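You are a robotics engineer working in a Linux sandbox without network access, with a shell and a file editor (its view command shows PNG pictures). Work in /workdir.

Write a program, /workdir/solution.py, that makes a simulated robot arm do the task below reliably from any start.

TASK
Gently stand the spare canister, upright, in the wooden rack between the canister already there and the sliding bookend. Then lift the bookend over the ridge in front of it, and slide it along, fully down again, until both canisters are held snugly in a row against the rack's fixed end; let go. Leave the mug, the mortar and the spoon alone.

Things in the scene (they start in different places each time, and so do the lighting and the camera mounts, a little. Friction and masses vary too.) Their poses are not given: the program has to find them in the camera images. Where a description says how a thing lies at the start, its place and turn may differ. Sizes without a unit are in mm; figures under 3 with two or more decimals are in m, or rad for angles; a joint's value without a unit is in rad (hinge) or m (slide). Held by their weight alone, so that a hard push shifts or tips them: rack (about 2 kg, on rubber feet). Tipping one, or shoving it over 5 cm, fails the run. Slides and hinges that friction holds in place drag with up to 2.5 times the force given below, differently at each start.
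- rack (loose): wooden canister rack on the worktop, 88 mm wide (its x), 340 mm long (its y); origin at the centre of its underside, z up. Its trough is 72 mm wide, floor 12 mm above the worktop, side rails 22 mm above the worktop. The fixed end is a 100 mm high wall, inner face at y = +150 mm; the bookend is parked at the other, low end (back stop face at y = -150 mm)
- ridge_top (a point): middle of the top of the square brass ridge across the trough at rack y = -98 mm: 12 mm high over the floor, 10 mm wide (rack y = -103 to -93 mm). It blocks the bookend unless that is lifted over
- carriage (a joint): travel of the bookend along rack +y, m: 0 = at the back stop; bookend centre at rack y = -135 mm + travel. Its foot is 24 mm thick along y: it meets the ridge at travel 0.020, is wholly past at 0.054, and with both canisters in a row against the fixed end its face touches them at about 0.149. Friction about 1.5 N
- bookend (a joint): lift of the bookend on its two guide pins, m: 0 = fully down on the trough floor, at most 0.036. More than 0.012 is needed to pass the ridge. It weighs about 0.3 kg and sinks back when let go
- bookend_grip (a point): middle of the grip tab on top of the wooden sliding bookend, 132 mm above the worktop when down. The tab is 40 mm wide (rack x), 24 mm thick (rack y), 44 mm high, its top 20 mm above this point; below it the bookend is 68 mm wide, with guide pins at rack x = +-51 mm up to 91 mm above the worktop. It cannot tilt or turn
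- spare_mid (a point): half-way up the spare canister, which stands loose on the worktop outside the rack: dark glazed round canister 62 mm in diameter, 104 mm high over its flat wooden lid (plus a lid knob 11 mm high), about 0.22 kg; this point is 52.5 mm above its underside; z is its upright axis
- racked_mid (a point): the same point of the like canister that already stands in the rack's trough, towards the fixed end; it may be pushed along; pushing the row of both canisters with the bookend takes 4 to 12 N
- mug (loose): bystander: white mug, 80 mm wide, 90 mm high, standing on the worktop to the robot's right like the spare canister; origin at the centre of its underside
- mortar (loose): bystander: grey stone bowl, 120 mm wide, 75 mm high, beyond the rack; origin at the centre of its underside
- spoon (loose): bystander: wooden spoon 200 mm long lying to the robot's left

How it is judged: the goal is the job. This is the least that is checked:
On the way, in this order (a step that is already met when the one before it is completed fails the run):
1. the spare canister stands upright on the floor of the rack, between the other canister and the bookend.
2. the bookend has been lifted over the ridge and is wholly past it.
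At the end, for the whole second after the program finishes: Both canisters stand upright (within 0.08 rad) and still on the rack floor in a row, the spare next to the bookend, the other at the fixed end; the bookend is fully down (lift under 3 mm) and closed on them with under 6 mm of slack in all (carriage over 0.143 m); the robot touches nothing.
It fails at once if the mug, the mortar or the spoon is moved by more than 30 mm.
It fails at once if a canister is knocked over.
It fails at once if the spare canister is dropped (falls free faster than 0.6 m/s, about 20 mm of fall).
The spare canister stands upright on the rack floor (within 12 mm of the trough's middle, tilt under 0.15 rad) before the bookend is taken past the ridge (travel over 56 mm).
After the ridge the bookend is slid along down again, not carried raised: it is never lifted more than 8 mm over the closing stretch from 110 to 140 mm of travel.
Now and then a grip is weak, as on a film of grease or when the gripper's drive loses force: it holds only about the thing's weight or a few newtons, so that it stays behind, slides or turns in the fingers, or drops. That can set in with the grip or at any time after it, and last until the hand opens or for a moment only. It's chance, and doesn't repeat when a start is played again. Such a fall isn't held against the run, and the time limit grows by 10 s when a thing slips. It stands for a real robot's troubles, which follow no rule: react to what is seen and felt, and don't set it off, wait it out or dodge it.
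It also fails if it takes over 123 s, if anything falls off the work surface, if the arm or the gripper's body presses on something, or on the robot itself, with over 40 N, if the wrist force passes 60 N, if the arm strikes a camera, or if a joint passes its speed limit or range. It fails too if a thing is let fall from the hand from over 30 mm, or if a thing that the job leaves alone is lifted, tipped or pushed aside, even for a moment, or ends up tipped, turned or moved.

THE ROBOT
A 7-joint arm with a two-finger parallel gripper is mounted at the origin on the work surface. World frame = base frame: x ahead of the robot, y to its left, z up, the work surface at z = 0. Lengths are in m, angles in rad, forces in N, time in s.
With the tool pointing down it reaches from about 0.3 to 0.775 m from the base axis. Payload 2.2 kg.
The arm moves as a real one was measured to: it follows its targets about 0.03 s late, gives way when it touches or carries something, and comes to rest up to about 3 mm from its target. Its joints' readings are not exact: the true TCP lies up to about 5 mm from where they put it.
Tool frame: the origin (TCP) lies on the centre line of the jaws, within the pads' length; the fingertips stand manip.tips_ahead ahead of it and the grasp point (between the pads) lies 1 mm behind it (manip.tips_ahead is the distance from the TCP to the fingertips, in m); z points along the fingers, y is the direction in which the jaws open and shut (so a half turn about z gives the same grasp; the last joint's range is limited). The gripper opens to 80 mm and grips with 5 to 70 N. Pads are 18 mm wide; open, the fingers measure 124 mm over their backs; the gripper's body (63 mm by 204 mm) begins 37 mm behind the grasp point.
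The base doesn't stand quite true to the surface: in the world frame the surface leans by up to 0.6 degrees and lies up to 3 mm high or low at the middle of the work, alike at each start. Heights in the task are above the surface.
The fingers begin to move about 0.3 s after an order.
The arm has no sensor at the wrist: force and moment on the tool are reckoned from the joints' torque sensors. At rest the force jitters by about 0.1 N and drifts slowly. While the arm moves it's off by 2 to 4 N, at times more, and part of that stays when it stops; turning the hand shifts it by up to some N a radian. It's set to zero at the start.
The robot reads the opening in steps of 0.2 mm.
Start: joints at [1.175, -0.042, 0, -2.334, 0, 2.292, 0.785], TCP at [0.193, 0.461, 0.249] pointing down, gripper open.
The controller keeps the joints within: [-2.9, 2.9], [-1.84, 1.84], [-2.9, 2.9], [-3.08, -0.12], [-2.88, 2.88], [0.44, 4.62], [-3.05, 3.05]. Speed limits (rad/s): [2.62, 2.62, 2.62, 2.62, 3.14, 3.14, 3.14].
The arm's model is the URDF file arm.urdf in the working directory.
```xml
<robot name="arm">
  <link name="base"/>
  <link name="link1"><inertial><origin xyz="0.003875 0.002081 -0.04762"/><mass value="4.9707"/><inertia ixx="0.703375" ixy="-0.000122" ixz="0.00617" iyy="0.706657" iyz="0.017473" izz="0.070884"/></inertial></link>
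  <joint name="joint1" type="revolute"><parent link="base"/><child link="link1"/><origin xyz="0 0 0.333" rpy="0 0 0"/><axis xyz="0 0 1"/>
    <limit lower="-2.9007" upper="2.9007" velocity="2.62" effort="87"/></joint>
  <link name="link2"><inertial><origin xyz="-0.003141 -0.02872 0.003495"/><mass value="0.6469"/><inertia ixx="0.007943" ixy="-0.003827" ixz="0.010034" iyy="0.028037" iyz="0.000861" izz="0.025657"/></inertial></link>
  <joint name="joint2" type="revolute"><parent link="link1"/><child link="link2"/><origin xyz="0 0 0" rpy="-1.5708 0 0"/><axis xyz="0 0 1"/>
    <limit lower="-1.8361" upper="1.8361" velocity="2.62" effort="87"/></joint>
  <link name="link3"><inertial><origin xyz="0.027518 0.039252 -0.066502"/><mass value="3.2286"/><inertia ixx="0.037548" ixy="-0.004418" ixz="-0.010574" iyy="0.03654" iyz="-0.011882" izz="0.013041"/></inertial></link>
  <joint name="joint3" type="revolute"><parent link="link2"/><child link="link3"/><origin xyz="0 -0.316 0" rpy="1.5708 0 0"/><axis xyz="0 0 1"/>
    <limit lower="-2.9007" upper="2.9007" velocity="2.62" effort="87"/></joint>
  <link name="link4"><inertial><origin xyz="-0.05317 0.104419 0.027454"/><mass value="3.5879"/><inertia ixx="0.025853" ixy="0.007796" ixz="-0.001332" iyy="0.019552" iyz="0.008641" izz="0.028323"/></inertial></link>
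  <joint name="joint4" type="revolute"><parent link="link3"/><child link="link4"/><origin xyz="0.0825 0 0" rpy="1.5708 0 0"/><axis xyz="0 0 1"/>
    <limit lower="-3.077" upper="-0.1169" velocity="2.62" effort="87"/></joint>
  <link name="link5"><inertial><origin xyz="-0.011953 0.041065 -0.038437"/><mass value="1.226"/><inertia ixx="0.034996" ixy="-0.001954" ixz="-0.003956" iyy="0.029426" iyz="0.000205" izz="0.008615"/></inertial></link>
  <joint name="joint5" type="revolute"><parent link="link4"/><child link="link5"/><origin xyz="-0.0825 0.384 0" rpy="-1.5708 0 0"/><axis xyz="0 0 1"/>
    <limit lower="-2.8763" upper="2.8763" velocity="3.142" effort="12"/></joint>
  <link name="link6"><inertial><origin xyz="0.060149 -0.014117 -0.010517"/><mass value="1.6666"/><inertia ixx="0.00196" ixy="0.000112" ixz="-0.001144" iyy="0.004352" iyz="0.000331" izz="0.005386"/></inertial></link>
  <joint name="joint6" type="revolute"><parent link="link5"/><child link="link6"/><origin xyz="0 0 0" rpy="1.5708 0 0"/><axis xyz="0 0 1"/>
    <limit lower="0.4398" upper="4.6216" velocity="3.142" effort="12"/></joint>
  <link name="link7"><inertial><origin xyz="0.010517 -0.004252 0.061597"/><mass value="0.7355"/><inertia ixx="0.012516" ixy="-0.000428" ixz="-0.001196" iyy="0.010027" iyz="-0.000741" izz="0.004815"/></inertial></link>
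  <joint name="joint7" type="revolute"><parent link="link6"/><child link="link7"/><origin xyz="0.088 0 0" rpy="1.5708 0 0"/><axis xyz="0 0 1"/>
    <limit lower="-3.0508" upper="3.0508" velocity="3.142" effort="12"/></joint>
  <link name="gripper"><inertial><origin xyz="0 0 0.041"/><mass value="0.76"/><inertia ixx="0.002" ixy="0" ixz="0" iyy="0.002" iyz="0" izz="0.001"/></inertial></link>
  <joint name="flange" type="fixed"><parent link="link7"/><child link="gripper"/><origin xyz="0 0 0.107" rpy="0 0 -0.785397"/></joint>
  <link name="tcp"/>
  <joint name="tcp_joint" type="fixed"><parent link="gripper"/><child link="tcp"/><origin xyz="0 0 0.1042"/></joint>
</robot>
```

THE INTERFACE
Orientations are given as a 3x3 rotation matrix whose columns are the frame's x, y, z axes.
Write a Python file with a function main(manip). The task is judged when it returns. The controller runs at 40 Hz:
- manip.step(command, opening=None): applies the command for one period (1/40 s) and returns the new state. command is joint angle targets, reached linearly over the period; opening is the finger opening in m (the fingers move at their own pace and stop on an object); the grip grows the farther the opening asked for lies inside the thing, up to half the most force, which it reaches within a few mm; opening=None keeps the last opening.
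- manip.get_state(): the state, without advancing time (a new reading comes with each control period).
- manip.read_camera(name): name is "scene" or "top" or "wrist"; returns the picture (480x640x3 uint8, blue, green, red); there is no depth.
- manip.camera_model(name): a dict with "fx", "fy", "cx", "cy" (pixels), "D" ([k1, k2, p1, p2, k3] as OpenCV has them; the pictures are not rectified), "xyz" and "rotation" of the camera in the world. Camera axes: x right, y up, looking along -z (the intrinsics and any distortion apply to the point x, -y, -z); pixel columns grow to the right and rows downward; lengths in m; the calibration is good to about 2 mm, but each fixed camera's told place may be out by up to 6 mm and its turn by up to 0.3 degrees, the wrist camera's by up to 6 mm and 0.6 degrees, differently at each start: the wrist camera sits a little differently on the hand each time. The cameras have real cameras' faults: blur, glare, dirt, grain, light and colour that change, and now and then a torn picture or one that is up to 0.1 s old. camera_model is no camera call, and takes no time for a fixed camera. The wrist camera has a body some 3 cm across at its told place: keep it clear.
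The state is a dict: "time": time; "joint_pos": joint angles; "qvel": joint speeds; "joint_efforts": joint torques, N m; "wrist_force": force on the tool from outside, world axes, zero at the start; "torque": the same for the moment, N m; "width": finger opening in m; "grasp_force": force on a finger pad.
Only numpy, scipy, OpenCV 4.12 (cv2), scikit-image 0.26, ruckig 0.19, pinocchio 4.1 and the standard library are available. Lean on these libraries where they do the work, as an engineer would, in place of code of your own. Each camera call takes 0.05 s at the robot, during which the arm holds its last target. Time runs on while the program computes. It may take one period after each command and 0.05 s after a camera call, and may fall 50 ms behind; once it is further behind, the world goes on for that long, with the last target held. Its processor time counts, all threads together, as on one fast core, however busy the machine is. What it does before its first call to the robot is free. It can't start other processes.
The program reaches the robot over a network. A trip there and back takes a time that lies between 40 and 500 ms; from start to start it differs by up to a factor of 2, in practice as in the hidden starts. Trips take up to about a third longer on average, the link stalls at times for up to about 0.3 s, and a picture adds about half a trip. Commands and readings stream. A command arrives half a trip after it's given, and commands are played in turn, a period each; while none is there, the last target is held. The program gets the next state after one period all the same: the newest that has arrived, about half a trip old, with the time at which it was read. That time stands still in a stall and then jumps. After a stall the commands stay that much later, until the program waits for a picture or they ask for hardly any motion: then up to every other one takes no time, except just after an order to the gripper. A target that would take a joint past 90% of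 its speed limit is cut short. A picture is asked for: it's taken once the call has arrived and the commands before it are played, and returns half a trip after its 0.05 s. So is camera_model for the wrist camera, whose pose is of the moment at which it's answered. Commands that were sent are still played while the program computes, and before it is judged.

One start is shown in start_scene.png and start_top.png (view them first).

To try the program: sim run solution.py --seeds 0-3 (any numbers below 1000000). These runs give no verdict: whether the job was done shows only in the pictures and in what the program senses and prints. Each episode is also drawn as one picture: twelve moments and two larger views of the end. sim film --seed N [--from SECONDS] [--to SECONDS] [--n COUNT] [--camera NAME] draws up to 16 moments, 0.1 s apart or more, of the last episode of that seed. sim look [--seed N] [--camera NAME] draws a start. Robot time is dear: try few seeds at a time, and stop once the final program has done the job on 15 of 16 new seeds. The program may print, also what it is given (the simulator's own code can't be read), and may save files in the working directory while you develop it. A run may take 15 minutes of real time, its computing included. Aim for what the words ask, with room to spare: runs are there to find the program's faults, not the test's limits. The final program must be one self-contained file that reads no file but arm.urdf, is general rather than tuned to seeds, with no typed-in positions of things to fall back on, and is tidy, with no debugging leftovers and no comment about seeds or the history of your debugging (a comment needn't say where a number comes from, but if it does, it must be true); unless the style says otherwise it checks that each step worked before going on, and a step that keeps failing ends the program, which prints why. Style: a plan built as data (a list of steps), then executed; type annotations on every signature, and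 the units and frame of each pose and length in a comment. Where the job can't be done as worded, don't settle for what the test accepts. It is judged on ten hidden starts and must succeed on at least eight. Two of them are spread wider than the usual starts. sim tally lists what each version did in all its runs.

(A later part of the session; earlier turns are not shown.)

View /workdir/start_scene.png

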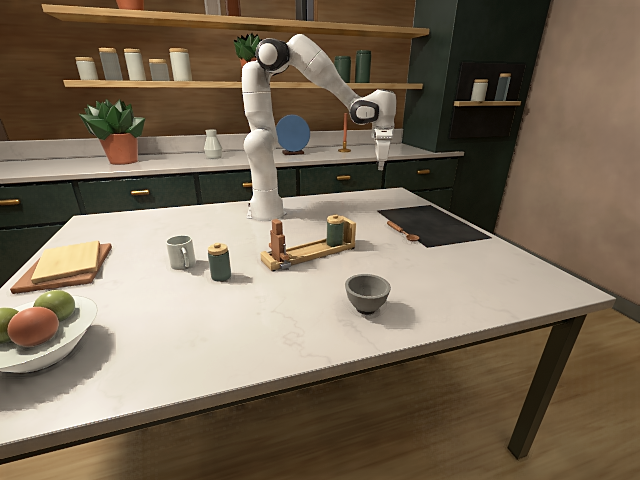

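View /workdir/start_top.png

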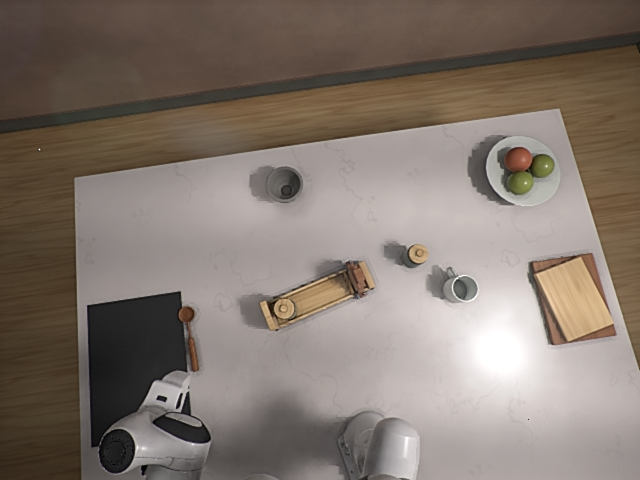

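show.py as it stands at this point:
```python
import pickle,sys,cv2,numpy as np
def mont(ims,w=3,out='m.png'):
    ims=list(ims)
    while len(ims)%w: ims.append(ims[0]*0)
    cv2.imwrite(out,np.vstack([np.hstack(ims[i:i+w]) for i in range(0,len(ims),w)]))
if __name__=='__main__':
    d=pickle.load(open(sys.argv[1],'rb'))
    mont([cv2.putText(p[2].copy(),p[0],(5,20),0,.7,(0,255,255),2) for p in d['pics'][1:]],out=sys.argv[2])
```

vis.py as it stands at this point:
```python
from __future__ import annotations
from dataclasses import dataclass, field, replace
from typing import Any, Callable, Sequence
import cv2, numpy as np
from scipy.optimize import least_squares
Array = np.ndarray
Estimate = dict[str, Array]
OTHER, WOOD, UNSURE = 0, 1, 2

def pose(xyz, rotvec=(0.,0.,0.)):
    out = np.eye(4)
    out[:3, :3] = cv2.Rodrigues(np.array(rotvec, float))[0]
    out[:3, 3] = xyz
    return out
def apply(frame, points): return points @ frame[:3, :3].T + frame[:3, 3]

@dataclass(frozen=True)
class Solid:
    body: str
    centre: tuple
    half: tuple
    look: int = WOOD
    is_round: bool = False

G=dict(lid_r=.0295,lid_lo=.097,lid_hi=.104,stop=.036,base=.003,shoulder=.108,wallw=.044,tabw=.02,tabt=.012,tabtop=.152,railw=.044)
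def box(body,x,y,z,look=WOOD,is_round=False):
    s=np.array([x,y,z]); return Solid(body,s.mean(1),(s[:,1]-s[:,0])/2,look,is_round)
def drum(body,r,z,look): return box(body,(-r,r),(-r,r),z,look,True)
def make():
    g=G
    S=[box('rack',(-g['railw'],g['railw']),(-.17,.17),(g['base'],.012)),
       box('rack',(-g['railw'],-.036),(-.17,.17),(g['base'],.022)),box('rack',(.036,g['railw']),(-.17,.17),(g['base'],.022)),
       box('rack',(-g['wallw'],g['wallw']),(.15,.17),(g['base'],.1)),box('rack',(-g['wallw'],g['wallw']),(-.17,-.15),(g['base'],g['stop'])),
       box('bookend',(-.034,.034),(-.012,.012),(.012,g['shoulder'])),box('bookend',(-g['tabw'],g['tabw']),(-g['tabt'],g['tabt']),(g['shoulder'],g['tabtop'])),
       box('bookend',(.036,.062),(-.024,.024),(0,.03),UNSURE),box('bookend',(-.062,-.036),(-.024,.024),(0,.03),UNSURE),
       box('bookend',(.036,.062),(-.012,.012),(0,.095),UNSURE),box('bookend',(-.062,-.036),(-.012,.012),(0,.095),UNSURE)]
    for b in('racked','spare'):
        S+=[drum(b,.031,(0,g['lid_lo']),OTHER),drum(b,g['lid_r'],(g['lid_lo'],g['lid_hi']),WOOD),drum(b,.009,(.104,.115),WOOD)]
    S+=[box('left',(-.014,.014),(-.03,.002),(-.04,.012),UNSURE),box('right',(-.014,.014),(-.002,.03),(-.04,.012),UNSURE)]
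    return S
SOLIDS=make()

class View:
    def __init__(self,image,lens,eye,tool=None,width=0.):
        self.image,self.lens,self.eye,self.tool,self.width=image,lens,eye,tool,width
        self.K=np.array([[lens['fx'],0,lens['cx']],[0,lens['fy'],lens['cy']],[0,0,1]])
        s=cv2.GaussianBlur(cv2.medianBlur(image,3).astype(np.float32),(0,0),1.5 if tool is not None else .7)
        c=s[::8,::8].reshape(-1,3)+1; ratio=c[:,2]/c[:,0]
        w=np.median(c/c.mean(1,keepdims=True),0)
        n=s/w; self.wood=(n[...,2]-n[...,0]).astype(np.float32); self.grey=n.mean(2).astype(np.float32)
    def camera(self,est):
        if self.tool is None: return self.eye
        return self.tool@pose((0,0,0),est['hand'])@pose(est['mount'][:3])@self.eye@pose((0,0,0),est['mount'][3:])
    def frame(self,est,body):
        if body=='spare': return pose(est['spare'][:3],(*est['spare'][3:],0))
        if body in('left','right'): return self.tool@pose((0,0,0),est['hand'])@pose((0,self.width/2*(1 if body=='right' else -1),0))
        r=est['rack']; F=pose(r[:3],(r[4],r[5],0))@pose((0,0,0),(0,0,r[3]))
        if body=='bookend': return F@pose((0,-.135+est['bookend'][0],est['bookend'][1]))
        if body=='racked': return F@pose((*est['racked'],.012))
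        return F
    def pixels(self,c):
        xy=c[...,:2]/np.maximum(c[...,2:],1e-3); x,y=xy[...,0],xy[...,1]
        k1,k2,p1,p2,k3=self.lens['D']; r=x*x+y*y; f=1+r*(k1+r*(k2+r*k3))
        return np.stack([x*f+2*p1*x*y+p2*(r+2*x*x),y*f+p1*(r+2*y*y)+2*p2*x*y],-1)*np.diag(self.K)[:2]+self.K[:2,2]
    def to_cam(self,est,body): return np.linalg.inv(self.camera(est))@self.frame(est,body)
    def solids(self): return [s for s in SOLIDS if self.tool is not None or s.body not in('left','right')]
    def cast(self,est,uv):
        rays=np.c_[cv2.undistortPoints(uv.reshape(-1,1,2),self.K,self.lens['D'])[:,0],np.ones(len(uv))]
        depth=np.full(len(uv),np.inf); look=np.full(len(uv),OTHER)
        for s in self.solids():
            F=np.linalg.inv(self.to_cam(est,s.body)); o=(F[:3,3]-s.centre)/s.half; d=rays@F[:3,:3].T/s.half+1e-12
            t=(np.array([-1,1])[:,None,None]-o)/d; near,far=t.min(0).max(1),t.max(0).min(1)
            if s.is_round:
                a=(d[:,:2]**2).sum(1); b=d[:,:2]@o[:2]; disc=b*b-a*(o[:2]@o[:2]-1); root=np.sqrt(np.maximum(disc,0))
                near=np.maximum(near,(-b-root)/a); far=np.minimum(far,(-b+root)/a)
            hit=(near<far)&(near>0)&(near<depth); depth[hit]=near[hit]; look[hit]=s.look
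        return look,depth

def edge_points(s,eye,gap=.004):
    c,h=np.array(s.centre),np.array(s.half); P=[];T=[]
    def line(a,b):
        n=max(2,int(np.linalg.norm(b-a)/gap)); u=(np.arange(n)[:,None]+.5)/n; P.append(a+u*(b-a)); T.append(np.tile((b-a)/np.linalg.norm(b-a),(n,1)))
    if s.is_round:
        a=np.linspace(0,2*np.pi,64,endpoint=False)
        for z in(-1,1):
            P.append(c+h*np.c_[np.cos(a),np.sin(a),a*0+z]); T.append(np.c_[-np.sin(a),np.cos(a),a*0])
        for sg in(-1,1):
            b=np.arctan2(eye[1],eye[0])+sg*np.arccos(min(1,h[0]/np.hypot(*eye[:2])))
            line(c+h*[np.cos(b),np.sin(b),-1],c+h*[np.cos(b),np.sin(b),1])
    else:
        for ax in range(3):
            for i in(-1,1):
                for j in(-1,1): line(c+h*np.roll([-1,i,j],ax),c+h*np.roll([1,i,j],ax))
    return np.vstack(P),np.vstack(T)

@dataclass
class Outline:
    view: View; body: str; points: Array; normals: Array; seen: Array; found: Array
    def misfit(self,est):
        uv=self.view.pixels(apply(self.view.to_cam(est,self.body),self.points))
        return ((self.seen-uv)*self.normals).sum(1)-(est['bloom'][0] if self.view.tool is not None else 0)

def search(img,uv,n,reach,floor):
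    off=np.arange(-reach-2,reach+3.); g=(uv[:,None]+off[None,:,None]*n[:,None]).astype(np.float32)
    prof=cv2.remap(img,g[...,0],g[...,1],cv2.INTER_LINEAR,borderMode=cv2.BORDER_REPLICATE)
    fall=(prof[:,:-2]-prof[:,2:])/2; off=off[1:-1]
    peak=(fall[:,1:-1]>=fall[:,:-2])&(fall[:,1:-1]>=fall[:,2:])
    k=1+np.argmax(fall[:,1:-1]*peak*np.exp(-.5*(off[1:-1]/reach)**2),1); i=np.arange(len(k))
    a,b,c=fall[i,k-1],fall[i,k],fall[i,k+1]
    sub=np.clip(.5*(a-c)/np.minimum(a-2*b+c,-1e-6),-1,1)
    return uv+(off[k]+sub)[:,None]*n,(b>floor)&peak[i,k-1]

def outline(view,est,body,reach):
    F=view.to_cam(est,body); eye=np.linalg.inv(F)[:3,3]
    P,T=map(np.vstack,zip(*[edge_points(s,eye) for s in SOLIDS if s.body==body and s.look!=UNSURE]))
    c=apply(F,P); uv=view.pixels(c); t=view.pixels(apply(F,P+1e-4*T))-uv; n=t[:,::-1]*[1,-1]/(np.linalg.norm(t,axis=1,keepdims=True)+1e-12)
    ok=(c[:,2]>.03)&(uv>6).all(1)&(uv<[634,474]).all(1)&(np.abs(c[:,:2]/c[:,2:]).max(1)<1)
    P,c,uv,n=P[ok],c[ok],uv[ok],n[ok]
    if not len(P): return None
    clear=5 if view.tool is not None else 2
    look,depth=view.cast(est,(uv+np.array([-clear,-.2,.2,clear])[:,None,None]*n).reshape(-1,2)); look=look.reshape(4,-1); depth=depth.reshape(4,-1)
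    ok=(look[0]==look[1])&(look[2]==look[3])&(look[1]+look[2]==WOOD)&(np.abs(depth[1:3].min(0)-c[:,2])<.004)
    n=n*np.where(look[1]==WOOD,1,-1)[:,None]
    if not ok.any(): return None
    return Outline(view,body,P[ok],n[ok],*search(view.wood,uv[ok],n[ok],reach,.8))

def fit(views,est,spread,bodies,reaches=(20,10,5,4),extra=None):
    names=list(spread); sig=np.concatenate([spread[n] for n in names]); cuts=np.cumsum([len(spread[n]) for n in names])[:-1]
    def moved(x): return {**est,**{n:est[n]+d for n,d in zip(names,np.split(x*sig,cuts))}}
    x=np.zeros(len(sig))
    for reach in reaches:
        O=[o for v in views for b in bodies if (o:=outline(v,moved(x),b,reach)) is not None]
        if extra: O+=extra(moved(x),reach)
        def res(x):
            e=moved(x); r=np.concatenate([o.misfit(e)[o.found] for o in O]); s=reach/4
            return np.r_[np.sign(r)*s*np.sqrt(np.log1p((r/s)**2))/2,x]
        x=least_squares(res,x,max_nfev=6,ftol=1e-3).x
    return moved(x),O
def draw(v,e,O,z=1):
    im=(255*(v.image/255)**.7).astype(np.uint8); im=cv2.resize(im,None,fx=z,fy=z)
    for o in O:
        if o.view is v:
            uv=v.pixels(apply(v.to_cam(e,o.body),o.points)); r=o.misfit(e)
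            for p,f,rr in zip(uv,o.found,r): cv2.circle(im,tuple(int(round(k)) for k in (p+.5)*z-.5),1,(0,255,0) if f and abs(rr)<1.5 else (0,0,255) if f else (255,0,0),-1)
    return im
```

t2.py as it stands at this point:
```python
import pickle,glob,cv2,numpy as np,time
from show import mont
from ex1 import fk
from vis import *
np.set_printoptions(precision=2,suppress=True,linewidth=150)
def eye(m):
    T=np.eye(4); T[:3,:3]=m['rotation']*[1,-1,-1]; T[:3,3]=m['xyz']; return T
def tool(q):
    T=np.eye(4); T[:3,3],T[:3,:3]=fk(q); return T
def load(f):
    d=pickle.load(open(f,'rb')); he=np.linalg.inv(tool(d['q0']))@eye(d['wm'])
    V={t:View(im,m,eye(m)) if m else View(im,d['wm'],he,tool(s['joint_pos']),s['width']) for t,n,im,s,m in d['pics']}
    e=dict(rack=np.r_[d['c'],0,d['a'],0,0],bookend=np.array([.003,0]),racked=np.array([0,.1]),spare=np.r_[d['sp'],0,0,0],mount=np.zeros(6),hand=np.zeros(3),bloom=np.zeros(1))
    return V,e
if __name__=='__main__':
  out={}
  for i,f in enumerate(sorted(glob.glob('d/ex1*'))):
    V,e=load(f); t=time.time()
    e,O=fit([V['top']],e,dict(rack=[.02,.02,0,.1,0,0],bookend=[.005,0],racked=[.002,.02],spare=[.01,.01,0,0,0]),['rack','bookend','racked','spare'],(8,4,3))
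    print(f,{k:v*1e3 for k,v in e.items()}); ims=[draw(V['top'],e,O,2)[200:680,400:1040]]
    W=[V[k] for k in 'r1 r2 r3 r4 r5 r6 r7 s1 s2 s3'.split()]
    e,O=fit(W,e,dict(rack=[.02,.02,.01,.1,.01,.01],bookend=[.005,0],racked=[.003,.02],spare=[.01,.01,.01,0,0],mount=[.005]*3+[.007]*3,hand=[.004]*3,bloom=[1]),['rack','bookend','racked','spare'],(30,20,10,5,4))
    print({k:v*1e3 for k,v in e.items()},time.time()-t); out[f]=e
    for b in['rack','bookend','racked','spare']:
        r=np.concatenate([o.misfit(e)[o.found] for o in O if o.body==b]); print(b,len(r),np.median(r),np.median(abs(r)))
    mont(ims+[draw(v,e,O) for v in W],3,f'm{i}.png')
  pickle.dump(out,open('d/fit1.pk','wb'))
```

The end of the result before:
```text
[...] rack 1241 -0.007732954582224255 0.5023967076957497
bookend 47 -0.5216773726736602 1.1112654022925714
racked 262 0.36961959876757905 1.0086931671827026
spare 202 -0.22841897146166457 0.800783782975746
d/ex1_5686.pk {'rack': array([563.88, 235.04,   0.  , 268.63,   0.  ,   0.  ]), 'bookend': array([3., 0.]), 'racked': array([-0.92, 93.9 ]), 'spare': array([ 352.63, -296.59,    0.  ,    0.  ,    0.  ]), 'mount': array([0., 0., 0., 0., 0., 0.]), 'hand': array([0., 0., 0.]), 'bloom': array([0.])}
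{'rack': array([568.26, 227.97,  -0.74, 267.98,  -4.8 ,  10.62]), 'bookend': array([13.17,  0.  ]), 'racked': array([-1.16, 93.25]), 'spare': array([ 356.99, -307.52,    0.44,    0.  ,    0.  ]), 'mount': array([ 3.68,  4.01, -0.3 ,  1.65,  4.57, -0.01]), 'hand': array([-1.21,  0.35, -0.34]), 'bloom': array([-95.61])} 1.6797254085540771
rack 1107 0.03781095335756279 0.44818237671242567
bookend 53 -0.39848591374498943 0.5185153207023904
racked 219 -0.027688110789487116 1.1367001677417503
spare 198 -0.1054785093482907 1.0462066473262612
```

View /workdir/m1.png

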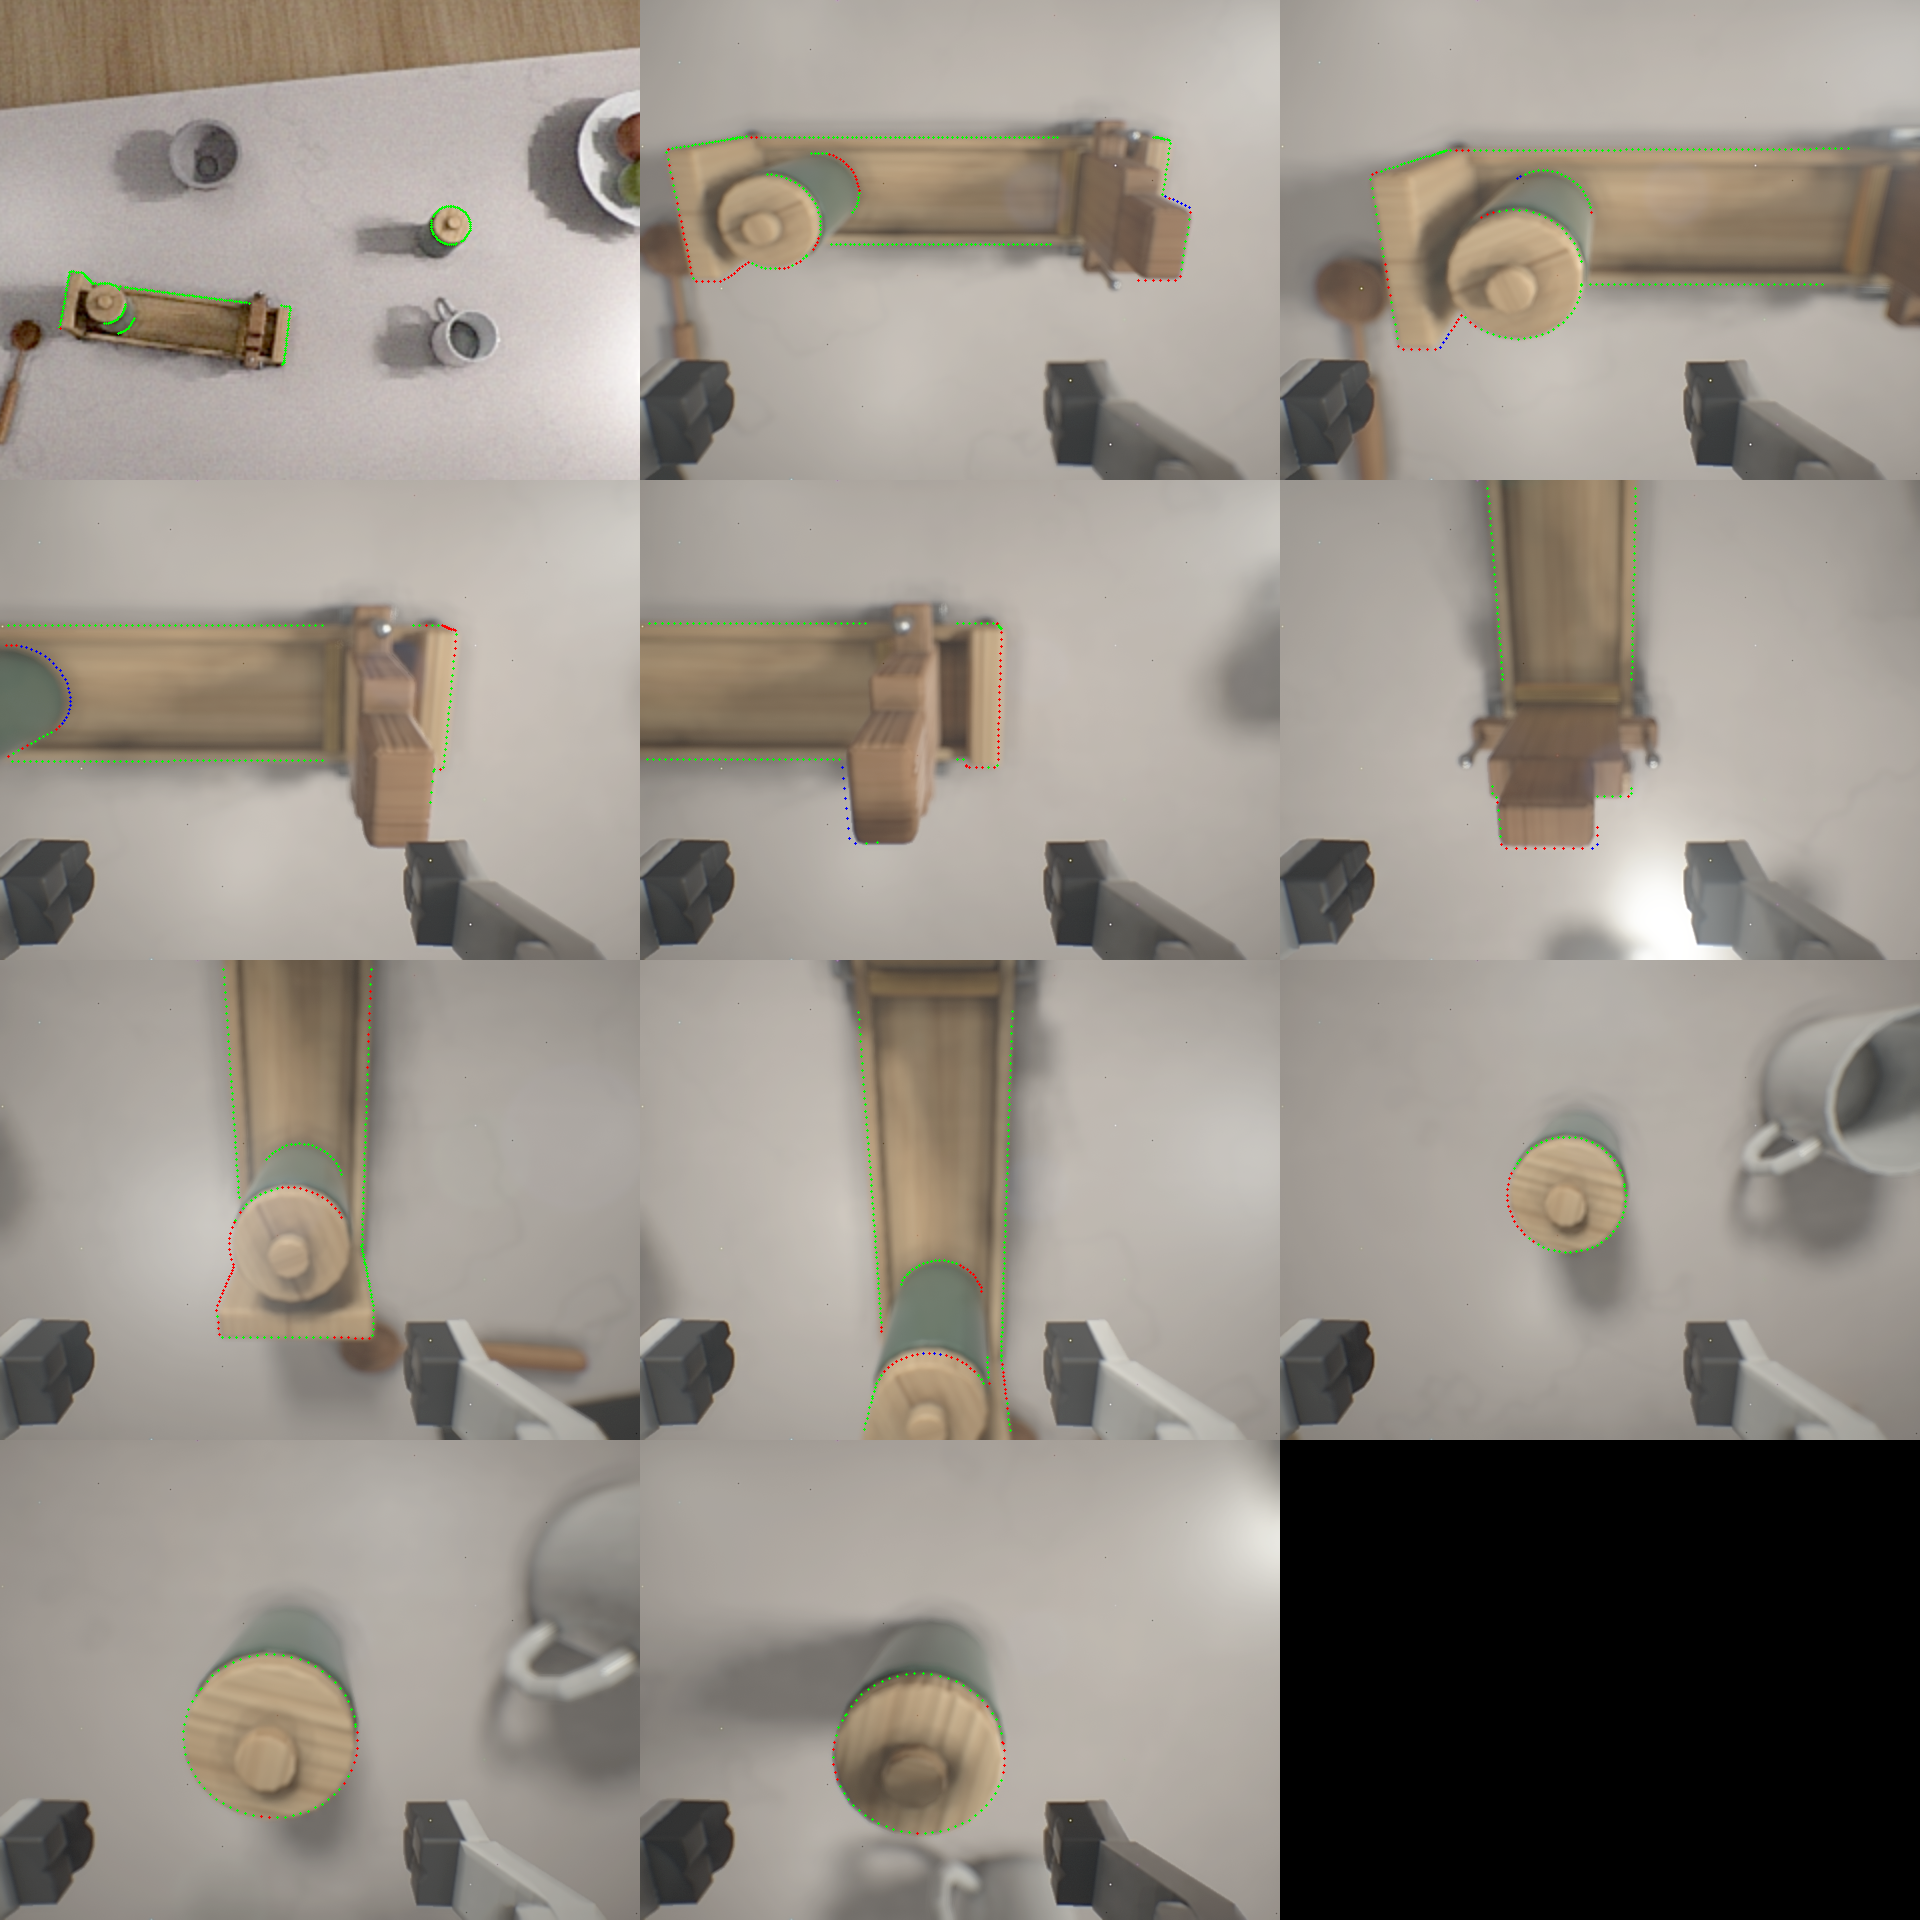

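```bash
cd /workdir; python3 - <<'E'
s=open('vis.py').read()
s=s.replace("    is_round: bool = False\n","    is_round: bool = False\n    bevel: float = 0.\n")
s=s.replace("G=dict(","G=dict(b_rack=.002,b_wall=.003,b_book=.003,b_tab=.004,b_lid=.002,b_can=.003,can_r=.031,")
s=s.replace("def box(body,x,y,z,look=WOOD,is_round=False):","def box(body,x,y,z,look=WOOD,is_round=False,b=0.):").replace("/2,look,is_round)","/2,look,is_round,b)")
s=s.replace("def drum(body,r,z,look): return box(body,(-r,r),(-r,r),z,look,True)","def drum(body,r,z,look,b=0.): return box(body,(-r,r),(-r,r),z,look,True,b)")
s=s.replace("(g['base'],.012))","(g['base'],.012),b=g['b_rack'])").replace("(g['base'],.022))","(g['base'],.022),b=g['b_rack'])").replace("(g['base'],.1))","(g['base'],.1),b=g['b_wall'])").replace("g['stop']))","g['stop']),b=g['b_wall'])")
s=s.replace("(.012,g['shoulder']))","(.012,g['shoulder']),b=g['b_book'])").replace("g['tabtop']))","g['tabtop']),b=g['b_tab'])")
s=s.replace("drum(b,.031,(0,g['lid_lo']),OTHER)","drum(b,g['can_r'],(0,g['lid_lo']),OTHER,g['b_can'])").replace("g['lid_hi']),WOOD)","g['lid_hi']),WOOD,g['b_lid'])")
s=s.replace("    return np.vstack(P),np.vstack(T)","""    P,T=np.vstack(P),np.vstack(T); u=(P-c)/h
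    out=np.trunc(u*1.0001)
    if s.is_round: out[:,:2]=u[:,:2]
    n=np.cross(T,P-eye); n*=np.sign((n*out).sum(1))[:,None]/np.linalg.norm(n,axis=1,keepdims=True)
    return P,T,P+s.bevel*(n-out),u,n-out,np.full((len(P),1),[k is s for k in SOLIDS].index(True))""")
s=s.replace("P,T=map(np.vstack","P,T,B,U,N,I=map(np.vstack").replace("P,c,uv,n=P[ok],c[ok],uv[ok],n[ok]","P,c,uv,n,U,N,I=B[ok],c[ok],uv[ok],n[ok],U[ok],N[ok],I[ok]")
s=s.replace("    return Outline(view,body,P[ok],n[ok],*search(view.wood,uv[ok],n[ok],reach,.8))","    o=Outline(view,body,P[ok],n[ok],*search(view.wood,view.pixels(apply(F,P[ok])),n[ok],reach,.8)); o.U,o.N,o.I=U[ok],N[ok],I[ok,0]; return o")
s+='''
def scan(views,est,name,index,values):
    def score(val):
        e={**est,name:est[name].copy()}; e[name][index]=val; tot=0
        for v in views:
            uv=np.mgrid[4:640:8,4:480:8].reshape(2,-1).T.astype(float); look,_=v.cast(e,uv); w=v.wood[4::8,4::8].T.ravel()
            tot+=np.clip(w/np.percentile(w,97)-.4,-.4,.4)[look==WOOD].sum()
        return tot
    e={**est,name:est[name].copy()}; e[name][index]=max(values,key=score); return e
'''
open('vis.py','w').write(s)
E
cat > t3.py <<'E'
from t2 import *
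import vis
D=[]
B=['rack','bookend','racked','spare']
sp=dict(rack=[.02,.02,.01,.1,.01,.01],bookend=[.005,0],racked=[.003,.02],spare=[.01,.01,.01,0,0],mount=[.005]*3+[.007]*3,hand=[.004]*3,bloom=[.5])
for i,f in enumerate(sorted(glob.glob('d/ex1*'))):
    V,e=load(f); e['bookend'][0]=.012
    e,O=fit([V['top']],e,dict(rack=[.02,.02,0,.1,0,0],racked=[.002,.02],spare=[.01,.01,0,0,0]),B,(8,4,3))
    W=[V[k] for k in 'r1 r2 r3 r4 r5 r6 r7 s1 s2 s3'.split()]
    e['mount'][0]=.004
    e,O=fit(W,e,{k:sp[k] for k in('rack','mount','spare')},['rack','spare'],(30,20,10))
    e=scan(W[:3],e,'bookend',0,np.arange(0,.022,.004)); e=scan(W[:2],e,'racked',1,np.arange(.05,.12,.006))
    e,O=fit(W,e,sp,B,(20,10,5,4)); D.append([W,e,O])
keys='b_rack b_wall b_book b_tab b_lid b_can lid_r lid_lo lid_hi stop base shoulder can_r'.split()
names=list(sp); sig=np.concatenate([sp[n] for n in names]); cuts=np.cumsum([len(sp[n]) for n in names])[:-1]
for it in range(3):
    g0=np.array([G[k] for k in keys])
    def un(x):
        G.update(zip(keys,g0+x[:len(keys)]*.002)); vis.SOLIDS[:]=make()
        return [{n:d[1][n]+dd for n,dd in zip(names,np.split(xx*sig,cuts))} for d,xx in zip(D,x[len(keys):].reshape(3,-1))]
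    def res(x):
        E=un(x); C=np.array([s.centre for s in SOLIDS]);H=np.array([s.half for s in SOLIDS]);Bv=np.array([s.bevel for s in SOLIDS]); R=[]
        for e,d in zip(E,D):
            for o in d[2]:
                o.points=C[o.I]+H[o.I]*o.U+Bv[o.I,None]*o.N; R.append(o.misfit(e)[o.found])
        r=np.concatenate(R); return np.r_[np.sign(r)*np.sqrt(np.log1p(r*r))/2,x]
    x=least_squares(res,np.zeros(len(keys)+3*len(sig)),max_nfev=10).x
    for d,e in zip(D,un(x)): d[1],d[2]=fit(d[0],e,sp,B,(4,))
    print({k:round(G[k]*1e3,1) for k in keys})
for i,(W,e,O) in enumerate(D):
    print({k:v*1e3 for k,v in e.items()})
    for b in B:
        r=np.concatenate([o.misfit(e)[o.found] for o in O if o.body==b]); print(b,len(r),np.median(r),np.median(abs(r)))
    for k,v in enumerate(W):
        b='rack' if k<7 else 'spare'
        e2,_=fit([v],e,{b:[.003,.003,.003,.01,0,0] if k<7 else [.003,.003,.003,0,0]},B if k>6 else B[:3],(6,4)); print(k,(e2[b]-e[b])*1e3)
    mont([draw(v,e,O) for v in W[:9]],3,f'm{i}.png')
pickle.dump([d[1] for d in D],open('d/fit1.pk','wb'))
E
python3 t3.py
```

View /workdir/m0.png

```text
{'b_rack': np.float64(3.7), 'b_wall': np.float64(5.6), 'b_book': np.float64(3.7), 'b_tab': np.float64(8.6), 'b_lid': np.float64(1.0), 'b_can': np.float64(4.2), 'lid_r': np.float64(28.7), 'lid_lo': np.float64(90.7), 'lid_hi': np.float64(101.6), 'stop': np.float64(34.6), 'base': np.float64(5.2), 'shoulder': np.float64(107.1), 'can_r': np.float64(30.9)}
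{'b_rack': np.float64(4.5), 'b_wall': np.float64(6.3), 'b_book': np.float64(4.3), 'b_tab': np.float64(10.5), 'b_lid': np.float64(1.6), 'b_can': np.float64(4.3), 'lid_r': np.float64(28.6), 'lid_lo': np.float64(88.9), 'lid_hi': np.float64(101.4), 'stop': np.float64(33.3), 'base': np.float64(5.6), 'shoulder': np.float64(106.4), 'can_r': np.float64(31.0)}
{'b_rack': np.float64(4.9), 'b_wall': np.float64(6.5), 'b_book': np.float64(4.9), 'b_tab': np.float64(12.3), 'b_lid': np.float64(2.1), 'b_can': np.float64(4.3), 'lid_r': np.float64(28.6), 'lid_lo': np.float64(88.1), 'lid_hi': np.float64(101.5), 'stop': np.float64(32.9), 'base': np.float64(5.5), 'shoulder': np.float64(105.6), 'can_r': np.float64(31.1)}
{'rack': array([ 547.63,   -6.73,    4.01, -285.39,   14.84,   49.2 ]), 'bookend': array([15.79,  0.  ]), 'racked': array([  2.08, 114.12]), 'spare': array([ 597.78, -384.58,    6.09,    0.  ,    0.  ]), 'mount': array([ 3.79, -1.34,  1.84,  1.49,  6.04, -1.23]), 'hand': array([-0.56, -0.49, -0.66]), 'bloom': array([672.7])}
rack 581 -0.010077316232966482 0.23976432799778508
bookend 13 -0.17514501714492514 2.2405492522587673
racked 16 -0.026889647994867427 0.5196250887458866
spare 201 -0.1338378996924292 0.8003977124615563
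0 [ 0.59  0.68  0.63 -1.61  0.    0.  ]
1 [-0.01  0.1  -0.22  0.61  0.    0.  ]
2 [ 0.01 -0.22 -0.33  1.19  0.    0.  ]
3 [ 0.24  0.52  0.33 -0.94  0.    0.  ]
4 [ 0.06 -0.02  0.   -1.45  0.    0.  ]
5 [-0.09 -0.41  0.48 -1.68  0.    0.  ]
6 [-0.26 -0.21  0.76 -0.88  0.    0.  ]
7 [ 0.69  0.64 -0.59  0.    0.  ]
8 [ 0.18  0.43 -2.8   0.    0.  ]
9 [ 0.12 -0.08  0.41  0.    0.  ]
{'rack': array([ 544.57,  160.9 ,    8.21, -238.27,   -6.91,    2.17]), 'bookend': array([16.11,  0.  ]), 'racked': array([  0.77, 106.06]), 'spare': array([ 638.26, -268.51,   10.05,    0.  ,    0.  ]), 'mount': array([  5.1 ,  -0.15,  -4.14,   1.18,   0.66, -13.08]), 'hand': array([0.01, 0.31, 0.17]), 'bloom': array([182.55])}
rack 1221 0.04955811820560954 0.37894373156959943
bookend 65 -0.27546649959848885 0.6525634312461976
racked 300 -0.09288249602025136 0.4704267915444996
spare 202 -0.02561054761513802 0.44246715999359104
0 [0.08 0.24 0.27 1.18 0.   0.  ]
1 [ 0.16 -0.18  0.32  0.1   0.    0.  ]
2 [-0.22  0.08 -0.08 -0.    0.    0.  ]
3 [ 0.04 -0.76  0.44  0.03  0.    0.  ]
4 [-0.01  0.35  0.28 -1.8   0.    0.  ]
5 [-0.57  0.42  0.43 -2.63  0.    0.  ]
6 [ 0.01 -1.12  0.14 -3.06  0.    0.  ]
7 [-0.34  0.1  -0.    0.    0.  ]
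8 [ 0.21  0.03 -0.11  0.    0.  ]
9 [-0.31 -0.02 -0.56  0.    0.  ]
{'rack': array([568.97, 227.13,   4.5 , 270.53,  -6.73,  -3.69]), 'bookend': array([12.31,  0.  ]), 'racked': array([-0.35, 92.91]), 'spare': array([ 356.6 , -307.81,    6.13,    0.  ,    0.  ]), 'mount': array([ 3.  ,  4.18,  1.14,  2.25,  4.12, -0.68]), 'hand': array([-0.69, -0.06, -0.27]), 'bloom': array([-165.68])}
rack 1091 0.055794316083069964 0.3765384461559983
bookend 65 -0.43546587105975565 0.898038646034015
racked 254 -0.1364951022434988 0.442003541552163
spare 186 0.28640731685810156 0.6115757016719751
0 [-0.03  0.15 -0.37  0.1   0.    0.  ]
1 [-0.02 -0.12 -0.06 -0.63  0.    0.  ]
2 [-0.07  0.1  -0.64  0.32  0.    0.  ]
3 [ 0.06 -1.23 -0.59 -4.09  0.    0.  ]
4 [ 0.23  0.37  1.18 -0.38  0.    0.  ]
5 [ 0.   -0.36  0.58 -0.01  0.    0.  ]
6 [ 0.02 -0.37  0.92  0.53  0.    0.  ]
7 [ 0.25 -0.62  1.16  0.    0.  ]
8 [-0.22  0.16 -0.48  0.    0.  ]
9 [1.57 0.54 2.01 0.   0.  ]
```

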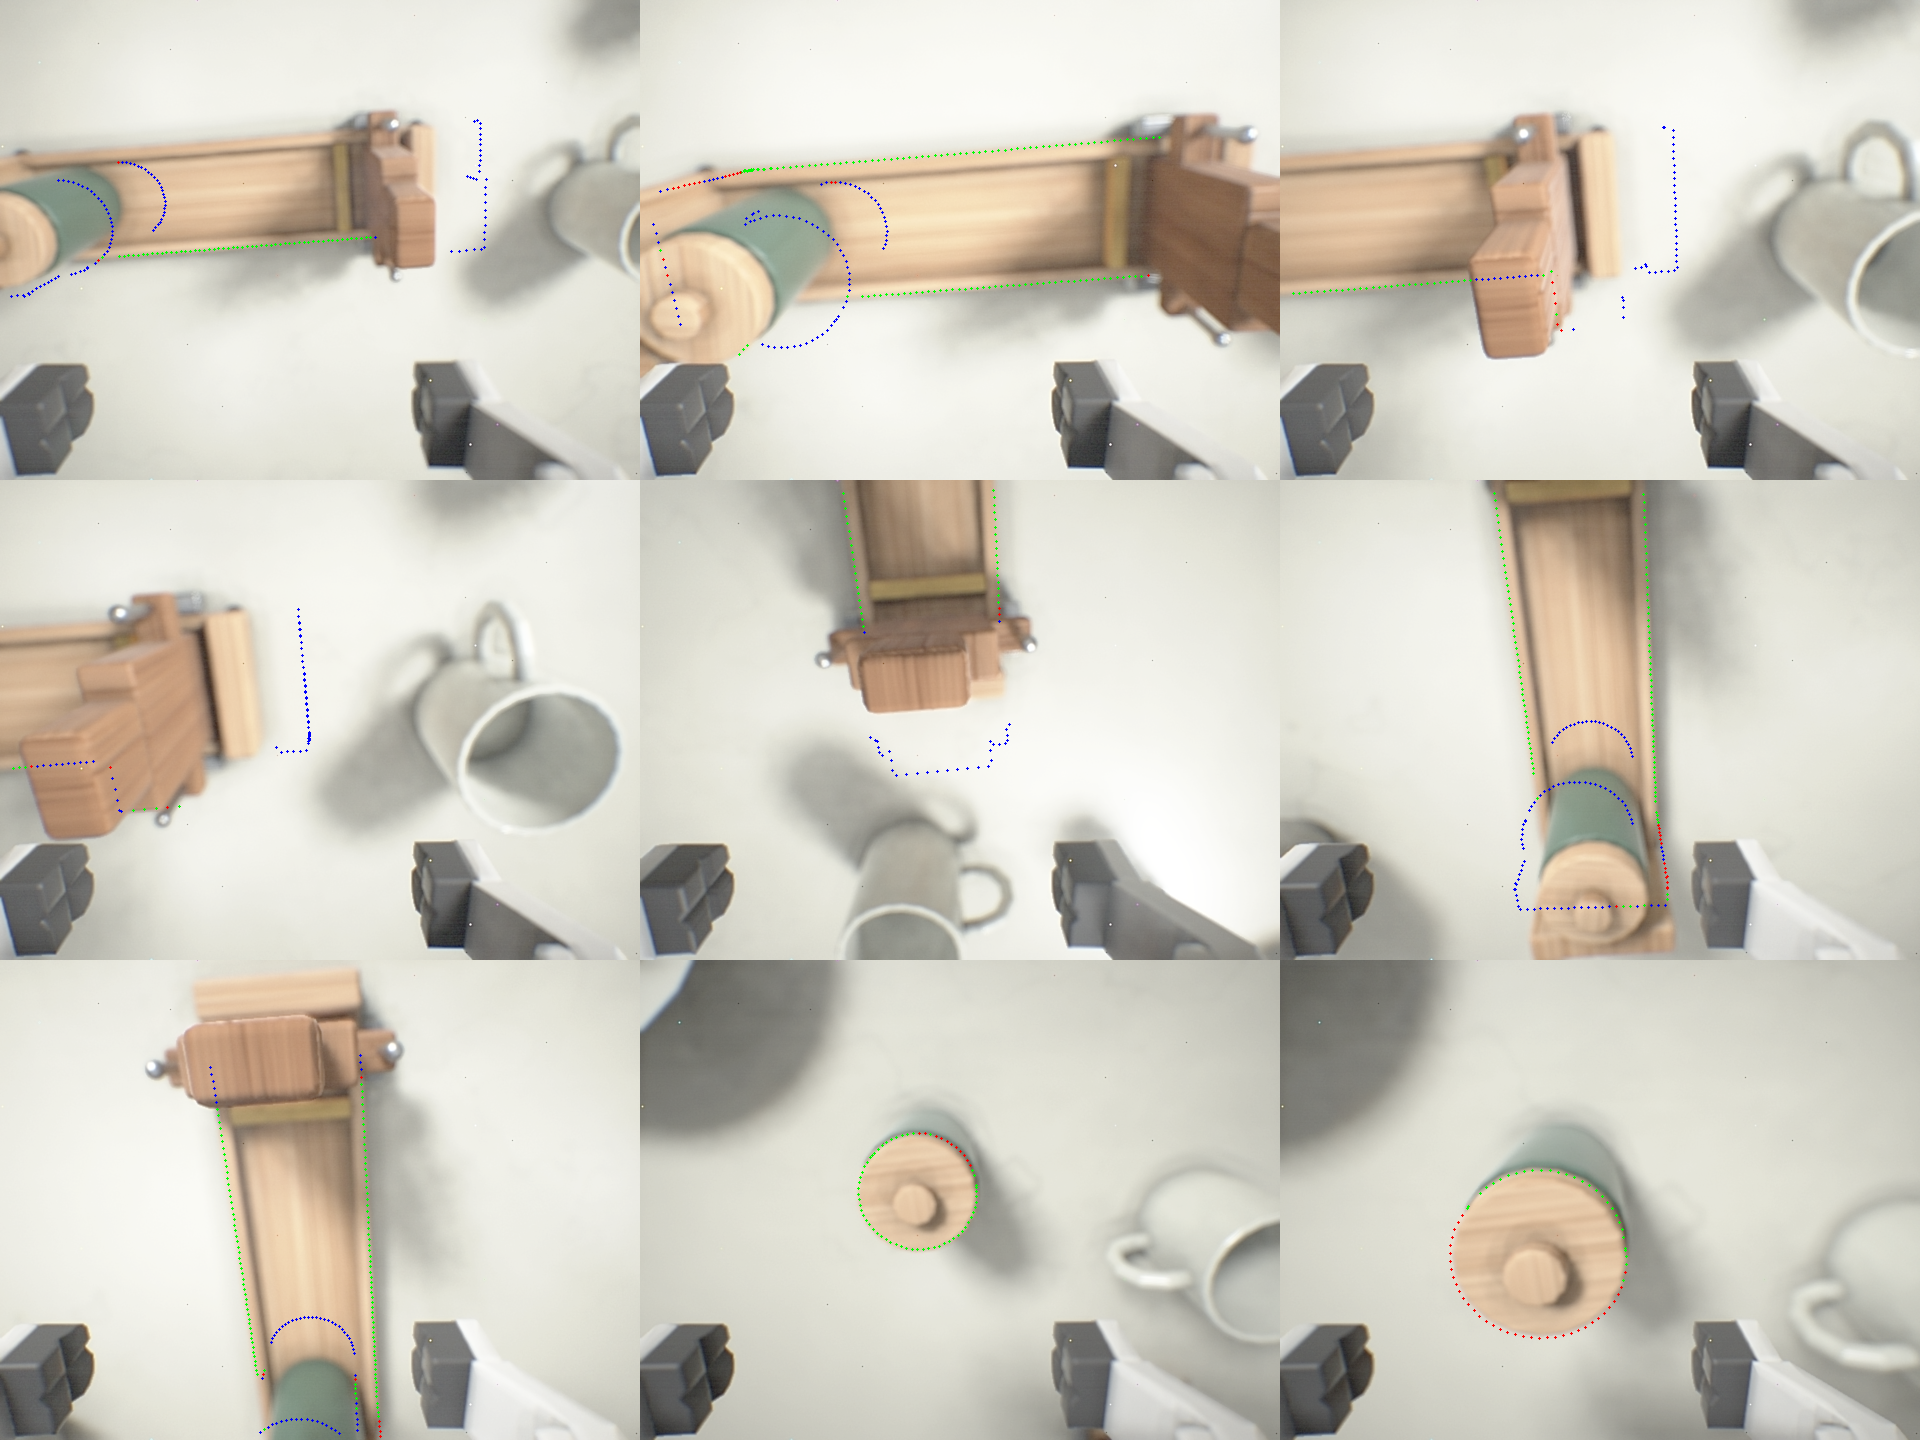

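```bash
cd /workdir; mkdir -p looks; time (for s in $(seq 0 47); do f=$(sim look --seed $s --camera top | awk '{print $2}'); mv $f looks/top_$s.png; done); python3 -c "
from show import *
mont([cv2.resize(cv2.imread(f'looks/top_{i}.png')[120:380,150:570],None,fx=.76,fy=.76,interpolation=cv2.INTER_AREA) for i in range(48)],6)"
```

View /workdir/m.png

```text

real	1m1.788s
user	0m1.058s
sys	0m0.242s
```

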